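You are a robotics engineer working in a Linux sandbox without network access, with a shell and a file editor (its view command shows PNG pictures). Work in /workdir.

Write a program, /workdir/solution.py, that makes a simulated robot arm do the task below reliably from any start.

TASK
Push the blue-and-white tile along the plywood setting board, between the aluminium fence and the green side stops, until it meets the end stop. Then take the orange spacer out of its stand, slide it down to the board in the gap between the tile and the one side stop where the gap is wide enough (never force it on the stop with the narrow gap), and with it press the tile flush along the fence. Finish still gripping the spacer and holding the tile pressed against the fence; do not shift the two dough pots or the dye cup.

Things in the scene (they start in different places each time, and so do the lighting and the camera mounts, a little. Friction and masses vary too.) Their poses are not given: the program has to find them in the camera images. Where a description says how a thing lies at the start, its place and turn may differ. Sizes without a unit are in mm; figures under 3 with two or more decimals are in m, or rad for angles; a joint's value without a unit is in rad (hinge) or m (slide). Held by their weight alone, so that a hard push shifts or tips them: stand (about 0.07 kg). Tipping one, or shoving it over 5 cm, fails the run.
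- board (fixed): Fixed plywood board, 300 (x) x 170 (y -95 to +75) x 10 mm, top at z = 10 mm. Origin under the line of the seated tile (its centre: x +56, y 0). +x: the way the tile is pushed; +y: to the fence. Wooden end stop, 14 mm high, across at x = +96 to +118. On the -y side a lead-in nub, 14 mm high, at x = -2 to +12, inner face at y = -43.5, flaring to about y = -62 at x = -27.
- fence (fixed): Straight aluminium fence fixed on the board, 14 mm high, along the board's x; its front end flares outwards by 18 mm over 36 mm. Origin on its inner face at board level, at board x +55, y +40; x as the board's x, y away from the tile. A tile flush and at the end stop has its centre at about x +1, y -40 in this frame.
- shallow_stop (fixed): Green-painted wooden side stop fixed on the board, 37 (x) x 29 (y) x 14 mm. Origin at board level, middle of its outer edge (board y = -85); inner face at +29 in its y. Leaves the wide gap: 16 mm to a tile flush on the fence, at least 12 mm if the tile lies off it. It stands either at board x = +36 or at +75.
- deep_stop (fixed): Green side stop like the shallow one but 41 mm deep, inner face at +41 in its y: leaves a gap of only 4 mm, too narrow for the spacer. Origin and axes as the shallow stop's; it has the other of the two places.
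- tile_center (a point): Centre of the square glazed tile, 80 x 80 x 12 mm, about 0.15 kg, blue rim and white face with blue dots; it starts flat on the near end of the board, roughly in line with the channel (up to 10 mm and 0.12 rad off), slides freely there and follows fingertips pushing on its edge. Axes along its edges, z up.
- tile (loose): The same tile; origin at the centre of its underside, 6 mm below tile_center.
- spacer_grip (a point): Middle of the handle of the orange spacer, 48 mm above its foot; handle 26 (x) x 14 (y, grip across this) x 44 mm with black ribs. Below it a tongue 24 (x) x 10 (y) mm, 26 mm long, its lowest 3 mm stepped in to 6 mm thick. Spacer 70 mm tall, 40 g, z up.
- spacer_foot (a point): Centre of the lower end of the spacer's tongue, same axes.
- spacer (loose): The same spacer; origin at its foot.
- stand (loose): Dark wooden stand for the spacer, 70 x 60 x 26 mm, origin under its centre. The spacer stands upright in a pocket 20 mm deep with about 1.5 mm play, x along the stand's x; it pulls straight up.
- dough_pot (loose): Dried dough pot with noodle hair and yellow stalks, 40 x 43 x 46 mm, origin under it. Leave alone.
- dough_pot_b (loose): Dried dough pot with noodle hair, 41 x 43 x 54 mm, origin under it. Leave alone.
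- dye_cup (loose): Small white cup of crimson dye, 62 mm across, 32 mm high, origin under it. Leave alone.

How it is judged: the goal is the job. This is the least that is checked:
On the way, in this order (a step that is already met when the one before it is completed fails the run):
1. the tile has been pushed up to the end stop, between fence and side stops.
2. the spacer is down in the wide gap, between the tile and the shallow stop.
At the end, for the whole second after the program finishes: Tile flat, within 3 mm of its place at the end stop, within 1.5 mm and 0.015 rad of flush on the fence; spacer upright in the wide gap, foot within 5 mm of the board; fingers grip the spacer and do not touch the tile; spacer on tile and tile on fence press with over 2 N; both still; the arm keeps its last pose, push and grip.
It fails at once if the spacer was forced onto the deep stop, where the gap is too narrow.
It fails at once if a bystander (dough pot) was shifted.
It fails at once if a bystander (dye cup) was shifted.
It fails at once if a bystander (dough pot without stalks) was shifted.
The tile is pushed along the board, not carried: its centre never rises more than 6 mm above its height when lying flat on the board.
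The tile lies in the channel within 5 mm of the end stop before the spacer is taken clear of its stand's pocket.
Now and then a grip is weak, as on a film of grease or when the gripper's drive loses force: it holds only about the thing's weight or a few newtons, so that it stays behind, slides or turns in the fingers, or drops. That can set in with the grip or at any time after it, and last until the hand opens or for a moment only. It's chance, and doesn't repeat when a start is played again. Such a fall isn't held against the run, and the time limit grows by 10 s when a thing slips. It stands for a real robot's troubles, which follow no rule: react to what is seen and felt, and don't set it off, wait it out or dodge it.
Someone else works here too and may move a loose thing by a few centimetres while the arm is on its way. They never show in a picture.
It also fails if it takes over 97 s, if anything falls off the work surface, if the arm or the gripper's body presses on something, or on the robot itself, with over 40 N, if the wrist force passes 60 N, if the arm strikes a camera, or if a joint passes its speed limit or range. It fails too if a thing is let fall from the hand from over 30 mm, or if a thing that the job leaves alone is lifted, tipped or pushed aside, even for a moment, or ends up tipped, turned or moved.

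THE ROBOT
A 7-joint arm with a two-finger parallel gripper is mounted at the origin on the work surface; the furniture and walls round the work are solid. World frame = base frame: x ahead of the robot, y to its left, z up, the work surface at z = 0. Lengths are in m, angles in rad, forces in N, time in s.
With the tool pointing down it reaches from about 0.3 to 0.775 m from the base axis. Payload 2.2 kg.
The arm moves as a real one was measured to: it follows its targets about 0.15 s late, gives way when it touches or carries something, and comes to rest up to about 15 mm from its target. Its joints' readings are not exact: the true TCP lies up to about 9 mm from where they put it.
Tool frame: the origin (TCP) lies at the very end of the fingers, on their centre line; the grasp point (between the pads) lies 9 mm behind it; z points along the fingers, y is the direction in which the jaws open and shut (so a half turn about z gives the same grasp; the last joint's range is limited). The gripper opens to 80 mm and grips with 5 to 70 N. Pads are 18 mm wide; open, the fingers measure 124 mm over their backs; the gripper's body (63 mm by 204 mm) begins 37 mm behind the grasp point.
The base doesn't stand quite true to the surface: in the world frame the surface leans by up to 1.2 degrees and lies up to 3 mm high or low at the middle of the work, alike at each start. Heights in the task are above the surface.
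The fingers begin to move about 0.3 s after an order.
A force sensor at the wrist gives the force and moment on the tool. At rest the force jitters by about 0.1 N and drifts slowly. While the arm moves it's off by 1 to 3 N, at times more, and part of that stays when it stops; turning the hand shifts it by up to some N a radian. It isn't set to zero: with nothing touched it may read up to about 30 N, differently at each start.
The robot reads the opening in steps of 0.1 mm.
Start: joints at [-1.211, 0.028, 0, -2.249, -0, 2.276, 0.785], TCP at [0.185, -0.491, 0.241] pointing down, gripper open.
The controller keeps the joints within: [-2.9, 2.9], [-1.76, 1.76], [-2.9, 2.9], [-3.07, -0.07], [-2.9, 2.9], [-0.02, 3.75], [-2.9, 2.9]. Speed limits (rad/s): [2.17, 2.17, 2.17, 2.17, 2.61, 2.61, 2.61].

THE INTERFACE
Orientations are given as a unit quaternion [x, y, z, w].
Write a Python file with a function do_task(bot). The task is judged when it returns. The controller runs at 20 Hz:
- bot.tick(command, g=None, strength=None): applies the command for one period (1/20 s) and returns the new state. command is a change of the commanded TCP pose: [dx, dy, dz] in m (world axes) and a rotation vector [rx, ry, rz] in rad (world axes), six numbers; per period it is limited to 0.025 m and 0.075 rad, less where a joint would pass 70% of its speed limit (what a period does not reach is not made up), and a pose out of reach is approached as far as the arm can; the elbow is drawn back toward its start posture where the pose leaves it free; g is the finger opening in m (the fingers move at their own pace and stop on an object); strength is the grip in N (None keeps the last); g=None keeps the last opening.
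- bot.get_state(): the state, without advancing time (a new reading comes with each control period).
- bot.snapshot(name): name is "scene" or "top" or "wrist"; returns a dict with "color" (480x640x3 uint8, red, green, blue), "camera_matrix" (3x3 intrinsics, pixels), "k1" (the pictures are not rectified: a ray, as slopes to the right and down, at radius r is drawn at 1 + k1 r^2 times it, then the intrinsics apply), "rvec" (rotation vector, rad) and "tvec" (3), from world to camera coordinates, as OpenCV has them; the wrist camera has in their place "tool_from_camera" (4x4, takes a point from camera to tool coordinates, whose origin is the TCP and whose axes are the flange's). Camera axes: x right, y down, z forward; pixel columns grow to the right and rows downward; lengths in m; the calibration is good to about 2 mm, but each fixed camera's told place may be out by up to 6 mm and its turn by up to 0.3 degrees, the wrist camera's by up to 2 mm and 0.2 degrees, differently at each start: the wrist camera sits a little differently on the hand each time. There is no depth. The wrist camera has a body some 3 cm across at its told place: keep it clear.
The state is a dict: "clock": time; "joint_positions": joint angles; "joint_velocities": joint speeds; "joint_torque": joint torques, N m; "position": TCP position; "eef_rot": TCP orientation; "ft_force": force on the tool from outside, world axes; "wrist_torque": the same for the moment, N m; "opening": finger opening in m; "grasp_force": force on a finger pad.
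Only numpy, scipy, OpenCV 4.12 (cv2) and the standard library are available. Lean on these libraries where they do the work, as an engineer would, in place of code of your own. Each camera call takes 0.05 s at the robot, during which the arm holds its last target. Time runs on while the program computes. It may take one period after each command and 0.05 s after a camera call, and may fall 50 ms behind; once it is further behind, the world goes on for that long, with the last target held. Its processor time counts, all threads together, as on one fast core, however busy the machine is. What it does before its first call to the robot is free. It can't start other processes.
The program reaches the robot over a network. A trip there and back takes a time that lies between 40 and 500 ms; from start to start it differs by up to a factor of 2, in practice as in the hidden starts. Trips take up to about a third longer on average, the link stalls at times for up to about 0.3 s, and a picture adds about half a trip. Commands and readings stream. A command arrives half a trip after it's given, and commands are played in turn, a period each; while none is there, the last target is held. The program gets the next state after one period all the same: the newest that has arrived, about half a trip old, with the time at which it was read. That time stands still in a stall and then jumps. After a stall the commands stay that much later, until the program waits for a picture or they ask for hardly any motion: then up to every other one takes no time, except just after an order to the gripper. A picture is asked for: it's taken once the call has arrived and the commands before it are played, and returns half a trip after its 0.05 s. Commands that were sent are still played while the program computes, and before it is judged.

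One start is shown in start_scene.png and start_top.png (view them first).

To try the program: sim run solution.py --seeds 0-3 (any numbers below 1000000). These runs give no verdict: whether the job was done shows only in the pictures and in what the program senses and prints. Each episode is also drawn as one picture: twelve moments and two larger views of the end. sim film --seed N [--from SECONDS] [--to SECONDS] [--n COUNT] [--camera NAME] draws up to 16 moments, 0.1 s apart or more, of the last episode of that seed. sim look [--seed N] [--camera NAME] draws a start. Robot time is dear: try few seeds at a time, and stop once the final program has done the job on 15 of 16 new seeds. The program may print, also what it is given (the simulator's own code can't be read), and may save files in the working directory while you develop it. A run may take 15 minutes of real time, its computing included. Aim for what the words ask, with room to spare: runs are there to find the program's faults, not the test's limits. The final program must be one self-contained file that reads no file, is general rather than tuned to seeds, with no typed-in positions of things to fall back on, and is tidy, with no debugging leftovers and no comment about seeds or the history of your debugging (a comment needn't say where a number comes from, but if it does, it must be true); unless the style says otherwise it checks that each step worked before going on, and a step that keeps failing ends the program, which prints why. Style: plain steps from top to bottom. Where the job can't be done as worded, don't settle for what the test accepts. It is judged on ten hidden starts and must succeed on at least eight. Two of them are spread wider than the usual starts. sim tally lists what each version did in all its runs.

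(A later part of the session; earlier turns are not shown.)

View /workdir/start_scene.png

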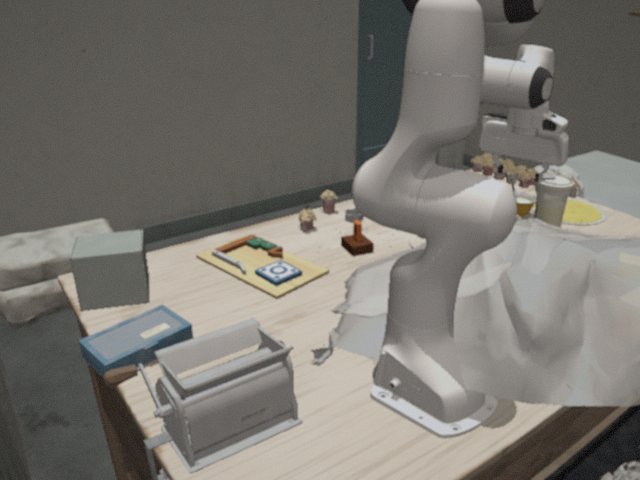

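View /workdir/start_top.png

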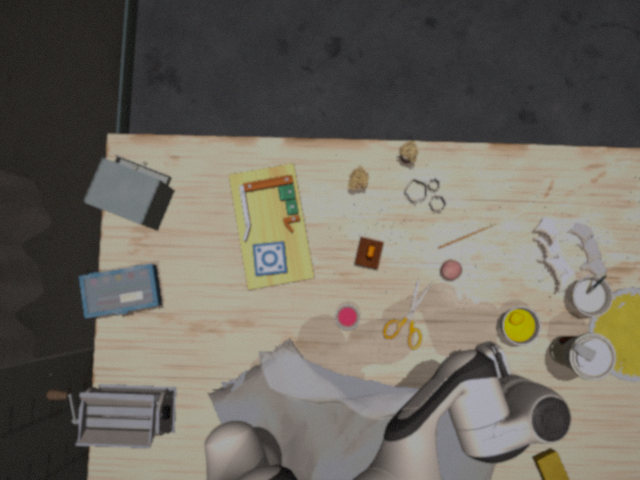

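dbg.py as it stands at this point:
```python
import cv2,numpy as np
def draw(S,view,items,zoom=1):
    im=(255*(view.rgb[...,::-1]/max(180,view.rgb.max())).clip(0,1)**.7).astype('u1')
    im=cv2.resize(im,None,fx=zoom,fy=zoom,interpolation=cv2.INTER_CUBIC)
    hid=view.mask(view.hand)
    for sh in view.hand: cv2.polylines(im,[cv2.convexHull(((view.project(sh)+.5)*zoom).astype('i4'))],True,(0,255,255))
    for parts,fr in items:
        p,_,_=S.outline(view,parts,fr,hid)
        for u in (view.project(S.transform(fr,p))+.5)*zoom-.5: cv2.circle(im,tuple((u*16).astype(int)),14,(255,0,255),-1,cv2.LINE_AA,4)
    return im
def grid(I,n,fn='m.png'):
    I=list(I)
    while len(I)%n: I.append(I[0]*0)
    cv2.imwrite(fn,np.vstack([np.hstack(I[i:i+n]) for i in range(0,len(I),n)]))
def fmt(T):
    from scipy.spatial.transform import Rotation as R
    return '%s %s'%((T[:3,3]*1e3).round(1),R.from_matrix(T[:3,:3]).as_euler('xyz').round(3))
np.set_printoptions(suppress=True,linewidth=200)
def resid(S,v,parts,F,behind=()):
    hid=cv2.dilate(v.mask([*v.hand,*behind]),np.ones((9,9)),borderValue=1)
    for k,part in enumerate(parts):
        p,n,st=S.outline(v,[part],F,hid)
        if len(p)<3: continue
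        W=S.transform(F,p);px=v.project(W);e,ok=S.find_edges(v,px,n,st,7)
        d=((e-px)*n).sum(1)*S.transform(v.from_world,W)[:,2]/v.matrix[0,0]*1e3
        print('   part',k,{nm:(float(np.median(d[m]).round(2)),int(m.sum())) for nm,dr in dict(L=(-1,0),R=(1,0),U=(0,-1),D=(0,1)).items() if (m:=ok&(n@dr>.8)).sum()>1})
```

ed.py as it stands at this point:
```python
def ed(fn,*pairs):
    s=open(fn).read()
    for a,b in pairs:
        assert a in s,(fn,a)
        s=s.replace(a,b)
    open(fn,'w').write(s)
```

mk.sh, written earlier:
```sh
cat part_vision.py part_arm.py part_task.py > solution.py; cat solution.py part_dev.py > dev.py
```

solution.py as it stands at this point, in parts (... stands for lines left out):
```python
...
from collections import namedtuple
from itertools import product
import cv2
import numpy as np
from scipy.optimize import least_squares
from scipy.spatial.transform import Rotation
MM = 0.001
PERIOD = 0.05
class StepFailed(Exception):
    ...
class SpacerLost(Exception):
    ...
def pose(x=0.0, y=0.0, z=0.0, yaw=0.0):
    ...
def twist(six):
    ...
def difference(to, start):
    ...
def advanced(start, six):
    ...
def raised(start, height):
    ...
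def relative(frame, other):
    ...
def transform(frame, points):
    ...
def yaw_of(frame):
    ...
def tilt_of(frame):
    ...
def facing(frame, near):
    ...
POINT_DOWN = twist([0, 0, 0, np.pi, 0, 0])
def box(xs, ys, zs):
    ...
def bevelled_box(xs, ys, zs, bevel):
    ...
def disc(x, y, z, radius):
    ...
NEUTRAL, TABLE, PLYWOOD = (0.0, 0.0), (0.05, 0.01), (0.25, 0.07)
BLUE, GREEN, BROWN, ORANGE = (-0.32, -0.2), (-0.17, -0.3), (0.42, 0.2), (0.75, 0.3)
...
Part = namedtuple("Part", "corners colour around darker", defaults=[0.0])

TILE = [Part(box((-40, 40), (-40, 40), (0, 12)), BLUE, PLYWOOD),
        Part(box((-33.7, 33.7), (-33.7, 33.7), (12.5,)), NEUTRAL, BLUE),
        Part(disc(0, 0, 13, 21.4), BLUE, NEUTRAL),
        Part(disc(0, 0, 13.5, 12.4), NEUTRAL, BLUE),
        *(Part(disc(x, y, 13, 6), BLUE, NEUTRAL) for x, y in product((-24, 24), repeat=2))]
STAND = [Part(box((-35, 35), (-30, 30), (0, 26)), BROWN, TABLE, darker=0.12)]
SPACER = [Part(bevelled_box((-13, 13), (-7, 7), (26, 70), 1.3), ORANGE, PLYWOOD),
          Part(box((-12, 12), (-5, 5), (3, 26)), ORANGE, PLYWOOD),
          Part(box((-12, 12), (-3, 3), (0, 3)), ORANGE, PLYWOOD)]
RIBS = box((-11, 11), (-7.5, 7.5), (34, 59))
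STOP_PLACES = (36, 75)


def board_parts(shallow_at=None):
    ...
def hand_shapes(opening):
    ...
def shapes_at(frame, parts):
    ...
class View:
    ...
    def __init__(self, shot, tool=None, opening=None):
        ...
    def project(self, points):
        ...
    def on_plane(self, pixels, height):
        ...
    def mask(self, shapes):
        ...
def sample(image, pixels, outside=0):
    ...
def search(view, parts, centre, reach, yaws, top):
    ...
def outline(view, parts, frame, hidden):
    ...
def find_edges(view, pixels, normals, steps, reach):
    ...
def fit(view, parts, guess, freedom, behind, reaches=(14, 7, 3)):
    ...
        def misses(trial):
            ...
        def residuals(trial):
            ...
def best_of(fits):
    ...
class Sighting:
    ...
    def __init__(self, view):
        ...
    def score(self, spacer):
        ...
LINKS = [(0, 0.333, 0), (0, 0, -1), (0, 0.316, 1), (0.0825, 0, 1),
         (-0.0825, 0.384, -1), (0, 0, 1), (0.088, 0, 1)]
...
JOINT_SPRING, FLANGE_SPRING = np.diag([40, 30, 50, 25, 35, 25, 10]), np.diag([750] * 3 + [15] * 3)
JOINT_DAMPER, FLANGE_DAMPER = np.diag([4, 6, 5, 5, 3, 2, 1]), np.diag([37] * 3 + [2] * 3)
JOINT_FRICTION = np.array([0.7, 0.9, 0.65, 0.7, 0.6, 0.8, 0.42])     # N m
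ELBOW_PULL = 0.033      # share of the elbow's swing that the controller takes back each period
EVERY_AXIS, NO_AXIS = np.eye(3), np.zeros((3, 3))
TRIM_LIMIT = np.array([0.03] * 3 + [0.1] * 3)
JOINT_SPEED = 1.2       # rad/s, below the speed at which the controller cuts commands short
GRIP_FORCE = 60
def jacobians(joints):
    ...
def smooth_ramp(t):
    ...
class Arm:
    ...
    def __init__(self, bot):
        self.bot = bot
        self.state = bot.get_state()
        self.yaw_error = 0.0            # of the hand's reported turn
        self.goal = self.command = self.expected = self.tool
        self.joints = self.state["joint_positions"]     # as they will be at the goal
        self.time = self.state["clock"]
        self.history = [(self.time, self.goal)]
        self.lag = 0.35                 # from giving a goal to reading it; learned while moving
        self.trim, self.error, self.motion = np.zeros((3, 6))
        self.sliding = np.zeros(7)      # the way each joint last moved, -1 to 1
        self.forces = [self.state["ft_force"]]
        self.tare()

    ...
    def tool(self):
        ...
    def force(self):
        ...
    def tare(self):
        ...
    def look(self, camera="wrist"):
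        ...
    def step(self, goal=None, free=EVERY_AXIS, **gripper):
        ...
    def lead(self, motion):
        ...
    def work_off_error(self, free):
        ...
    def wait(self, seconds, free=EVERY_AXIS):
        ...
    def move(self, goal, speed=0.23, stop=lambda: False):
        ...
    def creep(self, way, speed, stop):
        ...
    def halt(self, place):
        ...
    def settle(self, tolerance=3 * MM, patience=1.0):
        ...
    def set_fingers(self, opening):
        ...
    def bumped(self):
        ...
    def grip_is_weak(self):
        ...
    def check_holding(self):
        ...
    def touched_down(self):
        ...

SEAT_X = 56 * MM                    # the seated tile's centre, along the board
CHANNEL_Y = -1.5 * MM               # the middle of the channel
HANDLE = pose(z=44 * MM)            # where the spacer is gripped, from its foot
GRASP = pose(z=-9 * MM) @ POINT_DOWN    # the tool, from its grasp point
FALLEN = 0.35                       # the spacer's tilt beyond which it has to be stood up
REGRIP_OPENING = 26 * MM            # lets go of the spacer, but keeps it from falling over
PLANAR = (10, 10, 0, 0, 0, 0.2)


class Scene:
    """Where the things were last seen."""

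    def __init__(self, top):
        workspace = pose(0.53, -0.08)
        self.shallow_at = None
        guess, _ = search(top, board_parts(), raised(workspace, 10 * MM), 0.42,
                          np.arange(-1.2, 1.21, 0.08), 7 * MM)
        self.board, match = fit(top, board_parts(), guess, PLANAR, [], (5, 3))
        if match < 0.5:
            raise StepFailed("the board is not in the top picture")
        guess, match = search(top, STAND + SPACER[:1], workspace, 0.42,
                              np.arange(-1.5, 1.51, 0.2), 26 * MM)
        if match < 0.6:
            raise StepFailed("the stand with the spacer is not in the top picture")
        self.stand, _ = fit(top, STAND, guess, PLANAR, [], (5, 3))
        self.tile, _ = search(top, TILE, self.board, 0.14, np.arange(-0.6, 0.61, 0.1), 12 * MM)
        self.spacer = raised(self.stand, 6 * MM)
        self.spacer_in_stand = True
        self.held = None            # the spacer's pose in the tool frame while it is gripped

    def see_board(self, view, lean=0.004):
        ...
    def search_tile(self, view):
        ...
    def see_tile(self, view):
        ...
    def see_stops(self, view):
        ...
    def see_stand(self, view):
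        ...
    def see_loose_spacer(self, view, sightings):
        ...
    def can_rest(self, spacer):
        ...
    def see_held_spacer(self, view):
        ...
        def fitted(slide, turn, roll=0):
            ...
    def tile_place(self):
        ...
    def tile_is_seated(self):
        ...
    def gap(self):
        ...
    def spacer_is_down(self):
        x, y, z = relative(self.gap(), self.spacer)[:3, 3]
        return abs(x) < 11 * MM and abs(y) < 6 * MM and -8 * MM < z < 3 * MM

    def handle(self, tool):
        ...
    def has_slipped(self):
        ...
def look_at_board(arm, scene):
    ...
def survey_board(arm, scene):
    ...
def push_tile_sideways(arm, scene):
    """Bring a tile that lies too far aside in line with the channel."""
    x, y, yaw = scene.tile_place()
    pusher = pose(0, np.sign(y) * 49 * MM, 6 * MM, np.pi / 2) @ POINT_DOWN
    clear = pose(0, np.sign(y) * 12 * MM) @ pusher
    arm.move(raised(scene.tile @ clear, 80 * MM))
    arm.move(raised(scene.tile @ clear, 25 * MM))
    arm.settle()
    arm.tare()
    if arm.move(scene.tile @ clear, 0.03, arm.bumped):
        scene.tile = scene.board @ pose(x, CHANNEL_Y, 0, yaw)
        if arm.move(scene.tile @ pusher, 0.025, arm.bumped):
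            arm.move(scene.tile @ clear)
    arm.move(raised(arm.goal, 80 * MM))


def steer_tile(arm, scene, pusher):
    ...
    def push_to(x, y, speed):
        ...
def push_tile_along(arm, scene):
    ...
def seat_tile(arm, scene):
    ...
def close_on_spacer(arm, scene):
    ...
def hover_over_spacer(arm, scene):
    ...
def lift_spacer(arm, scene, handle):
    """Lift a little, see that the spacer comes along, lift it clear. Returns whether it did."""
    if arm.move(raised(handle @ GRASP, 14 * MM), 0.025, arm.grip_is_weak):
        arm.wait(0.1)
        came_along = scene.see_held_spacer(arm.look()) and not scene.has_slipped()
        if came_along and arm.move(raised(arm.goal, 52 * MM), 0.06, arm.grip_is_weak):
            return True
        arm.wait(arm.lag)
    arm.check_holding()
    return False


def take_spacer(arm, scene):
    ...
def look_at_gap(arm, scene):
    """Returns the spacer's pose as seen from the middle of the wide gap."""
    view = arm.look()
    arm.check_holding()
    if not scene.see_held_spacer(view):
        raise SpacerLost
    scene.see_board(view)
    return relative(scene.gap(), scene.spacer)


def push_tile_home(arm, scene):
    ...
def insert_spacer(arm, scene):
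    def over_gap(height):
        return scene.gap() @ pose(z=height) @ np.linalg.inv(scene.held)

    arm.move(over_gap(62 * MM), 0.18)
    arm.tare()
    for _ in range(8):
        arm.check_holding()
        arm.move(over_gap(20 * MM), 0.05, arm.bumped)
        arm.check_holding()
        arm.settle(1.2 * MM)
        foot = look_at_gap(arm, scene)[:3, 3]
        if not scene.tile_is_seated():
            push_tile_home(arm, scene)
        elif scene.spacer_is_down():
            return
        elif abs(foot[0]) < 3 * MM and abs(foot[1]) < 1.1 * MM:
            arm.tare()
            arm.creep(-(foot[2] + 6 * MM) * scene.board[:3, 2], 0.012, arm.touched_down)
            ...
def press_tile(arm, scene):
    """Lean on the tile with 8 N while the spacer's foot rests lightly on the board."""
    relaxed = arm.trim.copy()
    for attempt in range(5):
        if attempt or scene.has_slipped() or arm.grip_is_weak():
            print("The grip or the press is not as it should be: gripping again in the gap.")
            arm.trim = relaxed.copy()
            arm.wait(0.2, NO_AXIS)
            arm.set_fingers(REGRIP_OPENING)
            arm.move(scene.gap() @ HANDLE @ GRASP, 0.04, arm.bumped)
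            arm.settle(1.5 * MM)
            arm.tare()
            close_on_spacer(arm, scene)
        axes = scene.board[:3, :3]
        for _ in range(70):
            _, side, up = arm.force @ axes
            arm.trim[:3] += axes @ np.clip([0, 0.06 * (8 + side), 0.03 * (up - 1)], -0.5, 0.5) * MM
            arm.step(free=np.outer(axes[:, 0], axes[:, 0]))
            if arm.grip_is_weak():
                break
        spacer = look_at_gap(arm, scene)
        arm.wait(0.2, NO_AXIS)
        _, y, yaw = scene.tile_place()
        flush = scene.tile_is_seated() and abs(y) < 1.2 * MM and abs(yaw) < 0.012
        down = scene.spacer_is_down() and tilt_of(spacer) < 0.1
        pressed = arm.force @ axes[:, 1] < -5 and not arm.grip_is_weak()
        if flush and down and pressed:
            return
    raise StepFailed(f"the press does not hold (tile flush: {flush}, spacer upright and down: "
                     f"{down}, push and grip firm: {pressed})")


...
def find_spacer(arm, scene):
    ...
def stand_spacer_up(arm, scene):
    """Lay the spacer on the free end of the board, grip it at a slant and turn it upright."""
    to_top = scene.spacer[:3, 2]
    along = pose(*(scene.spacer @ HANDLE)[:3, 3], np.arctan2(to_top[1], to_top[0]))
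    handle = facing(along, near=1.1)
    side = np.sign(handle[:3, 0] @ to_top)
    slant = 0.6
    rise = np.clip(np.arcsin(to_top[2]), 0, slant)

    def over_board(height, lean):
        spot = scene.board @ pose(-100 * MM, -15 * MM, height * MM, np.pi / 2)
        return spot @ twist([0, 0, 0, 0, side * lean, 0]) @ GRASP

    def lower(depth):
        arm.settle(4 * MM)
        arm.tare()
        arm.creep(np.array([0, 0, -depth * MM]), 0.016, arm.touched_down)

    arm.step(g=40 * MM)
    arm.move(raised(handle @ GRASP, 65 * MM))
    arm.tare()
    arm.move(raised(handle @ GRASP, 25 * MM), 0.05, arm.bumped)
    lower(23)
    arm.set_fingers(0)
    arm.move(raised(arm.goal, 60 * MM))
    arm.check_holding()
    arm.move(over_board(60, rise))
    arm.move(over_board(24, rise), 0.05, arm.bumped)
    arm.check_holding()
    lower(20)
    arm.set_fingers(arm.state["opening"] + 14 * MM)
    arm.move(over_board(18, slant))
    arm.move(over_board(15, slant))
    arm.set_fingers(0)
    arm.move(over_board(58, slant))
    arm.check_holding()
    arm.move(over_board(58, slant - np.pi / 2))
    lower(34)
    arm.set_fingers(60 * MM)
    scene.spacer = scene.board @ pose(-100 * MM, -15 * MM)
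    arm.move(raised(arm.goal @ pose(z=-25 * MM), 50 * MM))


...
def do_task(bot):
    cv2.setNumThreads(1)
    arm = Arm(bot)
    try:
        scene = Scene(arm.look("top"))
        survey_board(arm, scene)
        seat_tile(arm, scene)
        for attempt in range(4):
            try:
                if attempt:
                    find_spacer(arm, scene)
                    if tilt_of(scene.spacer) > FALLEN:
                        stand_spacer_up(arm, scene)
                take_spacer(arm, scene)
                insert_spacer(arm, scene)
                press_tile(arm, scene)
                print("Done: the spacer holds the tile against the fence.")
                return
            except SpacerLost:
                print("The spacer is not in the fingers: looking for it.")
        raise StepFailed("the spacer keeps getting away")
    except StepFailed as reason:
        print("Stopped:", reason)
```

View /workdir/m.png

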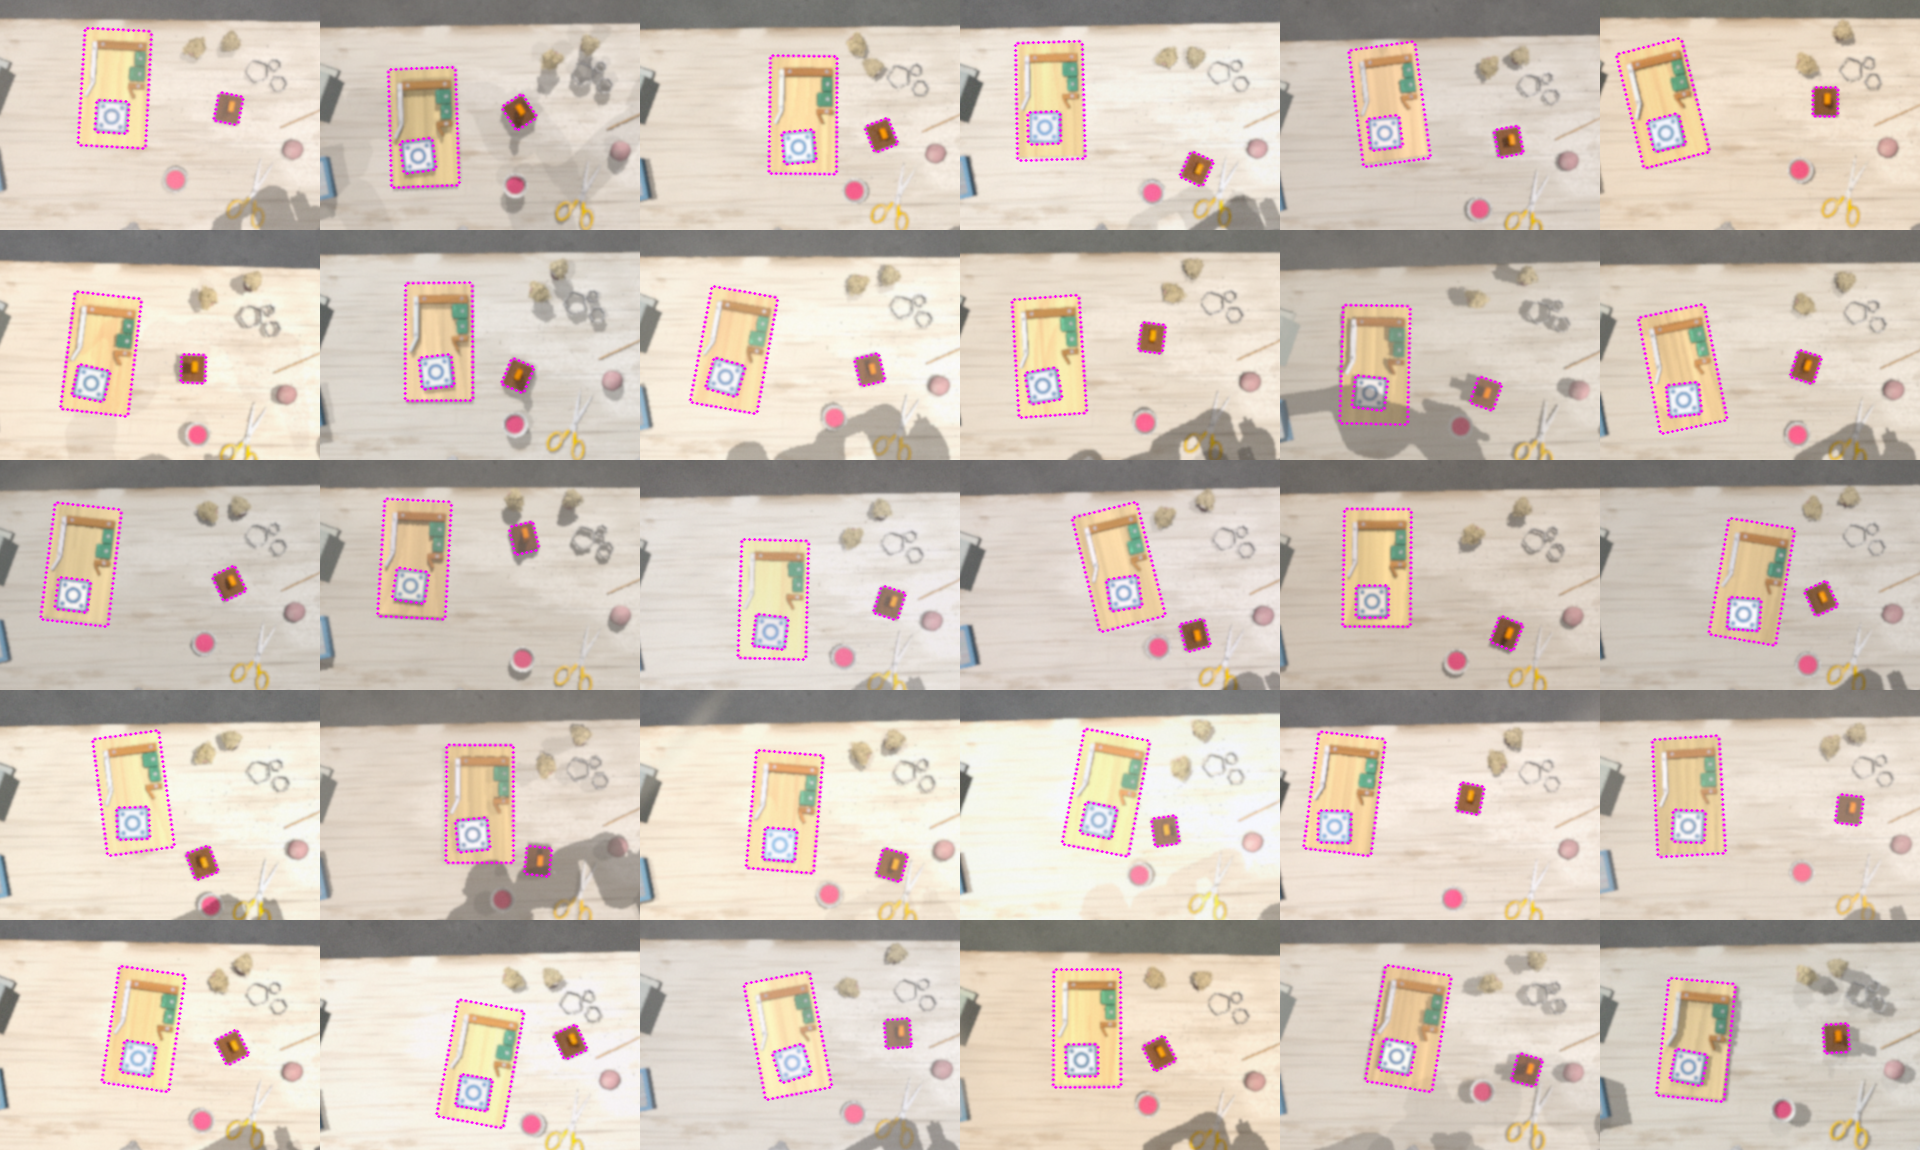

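```bash
cd /workdir; cat > t17.py <<'E'
import pickle,solution as S
from solution import *
from dbg import *
D=[]
for r in 'r1841381 r1840978 r1841338 r1841522 r1844806 r1845132 r1845373 r1845062 r1613405 r1612113 r1779061 r1581745'.split():
    L=pickle.load(open(f'd/{r}.pkl','rb'));n=len(L['pics'])-2
    D.append((View(*L['pics'][n][:3]),[f[3] for f in L['fits'] if f[0]==n and f[1]=='board'][0]))
for hw,tw,bev in ((7,5,1.3),(6.85,5,1.3),(6.7,5,1.3),(6.8,4.9,1.3),(6.7,4.9,1.3),(6.7,4.85,1),(6.8,4.9,1.8)):
    P=[Part(bevelled_box((-13,13),(-hw,hw),(26,70),bev),ORANGE,PLYWOOD),Part(box((-12,12),(-tw,tw),(3,26)),ORANGE,PLYWOOD),SPACER[2]];o=[]
    for v,B in D:
        X=v.tool@np.linalg.inv(HANDLE@GRASP)
        for i in range(3): X,m=fit(v,P,X,(5,2,5,.02,.05,.005),v.hand[:1])
        h=GRASP@relative(v.tool,X)@HANDLE;o.append([relative(B,X)[2,3]*1e3,*h[:3,3]*1e3,h[0,2],m])
    print(hw,tw,bev,np.mean(o,0).round(2),np.std(o,0).round(2),np.min(o,0)[-1].round(2))
o=pickle.load(open(__import__('glob').glob('d/p0*')[0],'rb'))['top'];r=[]
for fn in ['pics/look_5.png','pics/look_8.png']+open('looks.txt').read().split()[17:28]:
    o['color']=cv2.imread(fn)[...,::-1];v=View(o)
    r.append([search(v,board_parts()+e,pose(.53,-.08,.01),.42,np.arange(-1.2,1.21,.08),.007)[1] for e in ([],[Part(box((-120,-40),(-40,40),(12,)),(-.1,-.07),PLYWOOD)])])
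print(np.round(r,2).T)
E
python3 t17.py
```

```text
7 5 1.3 [-2.41 -2.37 -0.62 -2.88  0.01  0.94] [1.17 1.82 1.07 0.75 0.01 0.02] 0.89
6.85 5 1.3 [-0.87 -1.27 -0.44 -1.35  0.02  0.94] [1.16 1.78 1.05 0.68 0.01 0.03] 0.9
6.7 5 1.3 [ 0.65 -0.19 -0.26  0.16  0.03  0.93] [1.13 1.73 1.02 0.62 0.01 0.03] 0.89
6.8 4.9 1.3 [-0.27 -0.85 -0.36 -0.76  0.02  0.94] [1.12 1.75 1.04 0.65 0.01 0.03] 0.89
6.7 4.9 1.3 [ 0.75 -0.12 -0.24  0.26  0.03  0.94] [1.1  1.71 1.02 0.62 0.01 0.03] 0.89
6.7 4.85 1 [ 0.27 -0.56 -0.27 -0.22  0.03  0.93] [1.21 1.79 1.05 0.7  0.01 0.03] 0.89
6.8 4.9 1.8 [ 0.04 -0.31 -0.35 -0.44  0.02  0.94] [1.32 1.8  1.03 0.76 0.02 0.03] 0.87
[[0.44 0.56 0.64 0.53 0.62 0.64 0.57 0.67 0.69 0.64 0.58 0.64 0.53]
 [0.6  0.75 0.79 0.74 0.8  0.84 0.72 0.85 0.86 0.84 0.74 0.81 0.77]]
```

```bash
cd /workdir; python3 - <<'E'
from ed import ed
ed('part_vision.py',("bevelled_box((-13, 13), (-7, 7)","bevelled_box((-13, 13), (-6.8, 6.8)"),
("STAND = [","BLURRED_TILE = Part(box((-120, -40), (-40, 40), (12,)), (-0.1, -0.07), PLYWOOD)  # on the board\nSTAND = ["))
ed('part_arm.py',("        self.trim, self.error, self.motion = np.zeros((3, 6))\n","        self.trim = np.zeros(6)         # added to the goal: summed errors, or a wanted push\n        self.error, self.motion = np.zeros((2, 6))      # of the last period\n"))
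ed('part_task.py',
("search(top, board_parts(), raised","search(top, board_parts() + [BLURRED_TILE], raised"),
("workspace = pose(0.53, -0.08)","workspace = pose(0.53, -0.08)       # the middle of the area that is searched"),
("PLANAR = (10, 10, 0, 0, 0, 0.2)","PLANAR = (10, 10, 0, 0, 0, 0.2)     # freedom of a fit that keeps the height and slope"),
('''        came_along = scene.see_held_spacer(arm.look()) and not scene.has_slipped()
        if came_along and arm.move(raised(arm.goal, 52 * MM), 0.06, arm.grip_is_weak):
            return True
        arm.wait(arm.lag)
''','''        came_along = scene.see_held_spacer(arm.look()) and not scene.has_slipped()
        if came_along and not arm.grip_is_weak():
            return arm.move(raised(arm.goal, 52 * MM), 0.06)
'''),
("-8 * MM < z < 3 * MM","-7 * MM < z < 4 * MM"),("over_gap(20 * MM)","over_gap(21 * MM)"),("(foot[2] + 6 * MM)","(foot[2] + 8 * MM)"),
('''        pressed = arm.force @ axes[:, 1] < -5 and not arm.grip_is_weak()
        if flush and down and pressed:
''','''        push = -arm.force @ axes[:, 1]
        pressed = push > 5 and not arm.grip_is_weak()
        if flush and down and pressed:
            print(f"Done: pressing with {push:.1f} N; the tile is {(SEAT_X - x) / MM:.1f} mm from "
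                  f"the end stop, {-y / MM:.1f} mm and {abs(yaw):.3f} rad off the fence.")
'''),("        _, y, yaw = scene.tile_place()\n        flush","        x, y, yaw = scene.tile_place()\n        flush"),
('''                print("Done: the spacer holds the tile against the fence.")\n''',''),
("    arm.step(g=40 * MM)\n    arm.move(raised(handle","    # Pick it up from above and lay it across the board.\n    arm.step(g=40 * MM)\n    arm.move(raised(handle"),
("    arm.move(over_board(18, slant))\n","\n    # Grip it with the hand leaning towards its top, then swing the hand over.\n    arm.move(over_board(18, slant))\n"),
("    lower(34)\n","    arm.check_holding()\n    lower(34)\n"),
("    scene.spacer = scene.board @ pose(-100 * MM, -15 * MM)\n",""),
("        spot = scene.board @ pose(-100 * MM, -15 * MM, height * MM, np.pi / 2)\n        return spot @ twist([0, 0, 0, 0, side * lean, 0]) @ GRASP","        across = spot @ pose(z=height * MM, yaw=np.pi / 2)\n        return across @ twist([0, 0, 0, 0, side * lean, 0]) @ GRASP"),
("    slant = 0.6\n","    spot = scene.board @ pose(-100 * MM, -15 * MM)\n    slant = 0.6\n"),
("    lower(20)\n","    lower(20)\n    scene.spacer = spot\n"))
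E
sh mk.sh; awk 'length>100{print FNR}' solution.py; wc -l solution.py; md5sum solution.py; time sim run solution.py --seeds 100-107 | grep -v -e drawn -e printed:
```

```text
1001 solution.py
062082852c6cddc61f13fe8a38f8690d  solution.py
seed 100: ran (45.21 s, 1.87 s of it while the program computed)
  peaks (forces smoothed over 0.04 s; joint_speed as a share of its limit): {'wrist_N': 9.89, 'joint_speed': 0.46}
    Done: pressing with 8.0 N; the tile is 0.5 mm from the end stop, 0.4 mm and 0.001 rad off the fence.
seed 101: ran (43.33 s, 1.84 s of it while the program computed)
  peaks (forces smoothed over 0.04 s; joint_speed as a share of its limit): {'wrist_N': 8.84, 'joint_speed': 0.34}
    Done: pressing with 7.7 N; the tile is 0.6 mm from the end stop, 0.5 mm and 0.002 rad off the fence.
seed 102: ran (46.58 s, 1.82 s of it while the program computed)
  peaks (forces smoothed over 0.04 s; joint_speed as a share of its limit): {'wrist_N': 10.6, 'joint_speed': 0.44}
    Done: pressing with 8.1 N; the tile is 0.5 mm from the end stop, 0.2 mm and 0.000 rad off the fence.
seed 103: ran (44.06 s, 1.94 s of it while the program computed)
  peaks (forces smoothed over 0.04 s; joint_speed as a share of its limit): {'wrist_N': 9.03, 'joint_speed': 0.26}
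    Done: pressing with 7.8 N; the tile is 0.6 mm from the end stop, 0.1 mm and 0.001 rad off the fence.
seed 104: ran (43.23 s, 1.73 s of it while the program computed)
  peaks (forces smoothed over 0.04 s; joint_speed as a share of its limit): {'wrist_N': 9.83, 'joint_speed': 0.5}
    Done: pressing with 7.9 N; the tile is 0.6 mm from the end stop, 0.4 mm and 0.001 rad off the fence.
seed 105: ran (44.01 s, 2.08 s of it while the program computed)
  peaks (forces smoothed over 0.04 s; joint_speed as a share of its limit): {'wrist_N': 9.86, 'joint_speed': 0.28}
    Done: pressing with 8.8 N; the tile is 0.9 mm from the end stop, 0.2 mm and 0.001 rad off the fence.
seed 106: ran (40.28 s, 1.72 s of it while the program computed)
  peaks (forces smoothed over 0.04 s; joint_speed as a share of its limit): {'wrist_N': 8.99, 'joint_speed': 0.36}
    Done: pressing with 7.6 N; the tile is 0.6 mm from the end stop, 0.3 mm and 0.001 rad off the fence.
seed 107: ran (45.13 s, 1.76 s of it while the program computed)
  peaks (forces smoothed over 0.04 s; joint_speed as a share of its limit): {'wrist_N': 10.38, 'joint_speed': 0.29}
    Done: pressing with 8.0 N; the tile is 0.6 mm from the end stop, 0.1 mm and 0.001 rad off the fence.
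8 run

real	2m0.138s
user	0m0.020s
sys	0m0.020s
```

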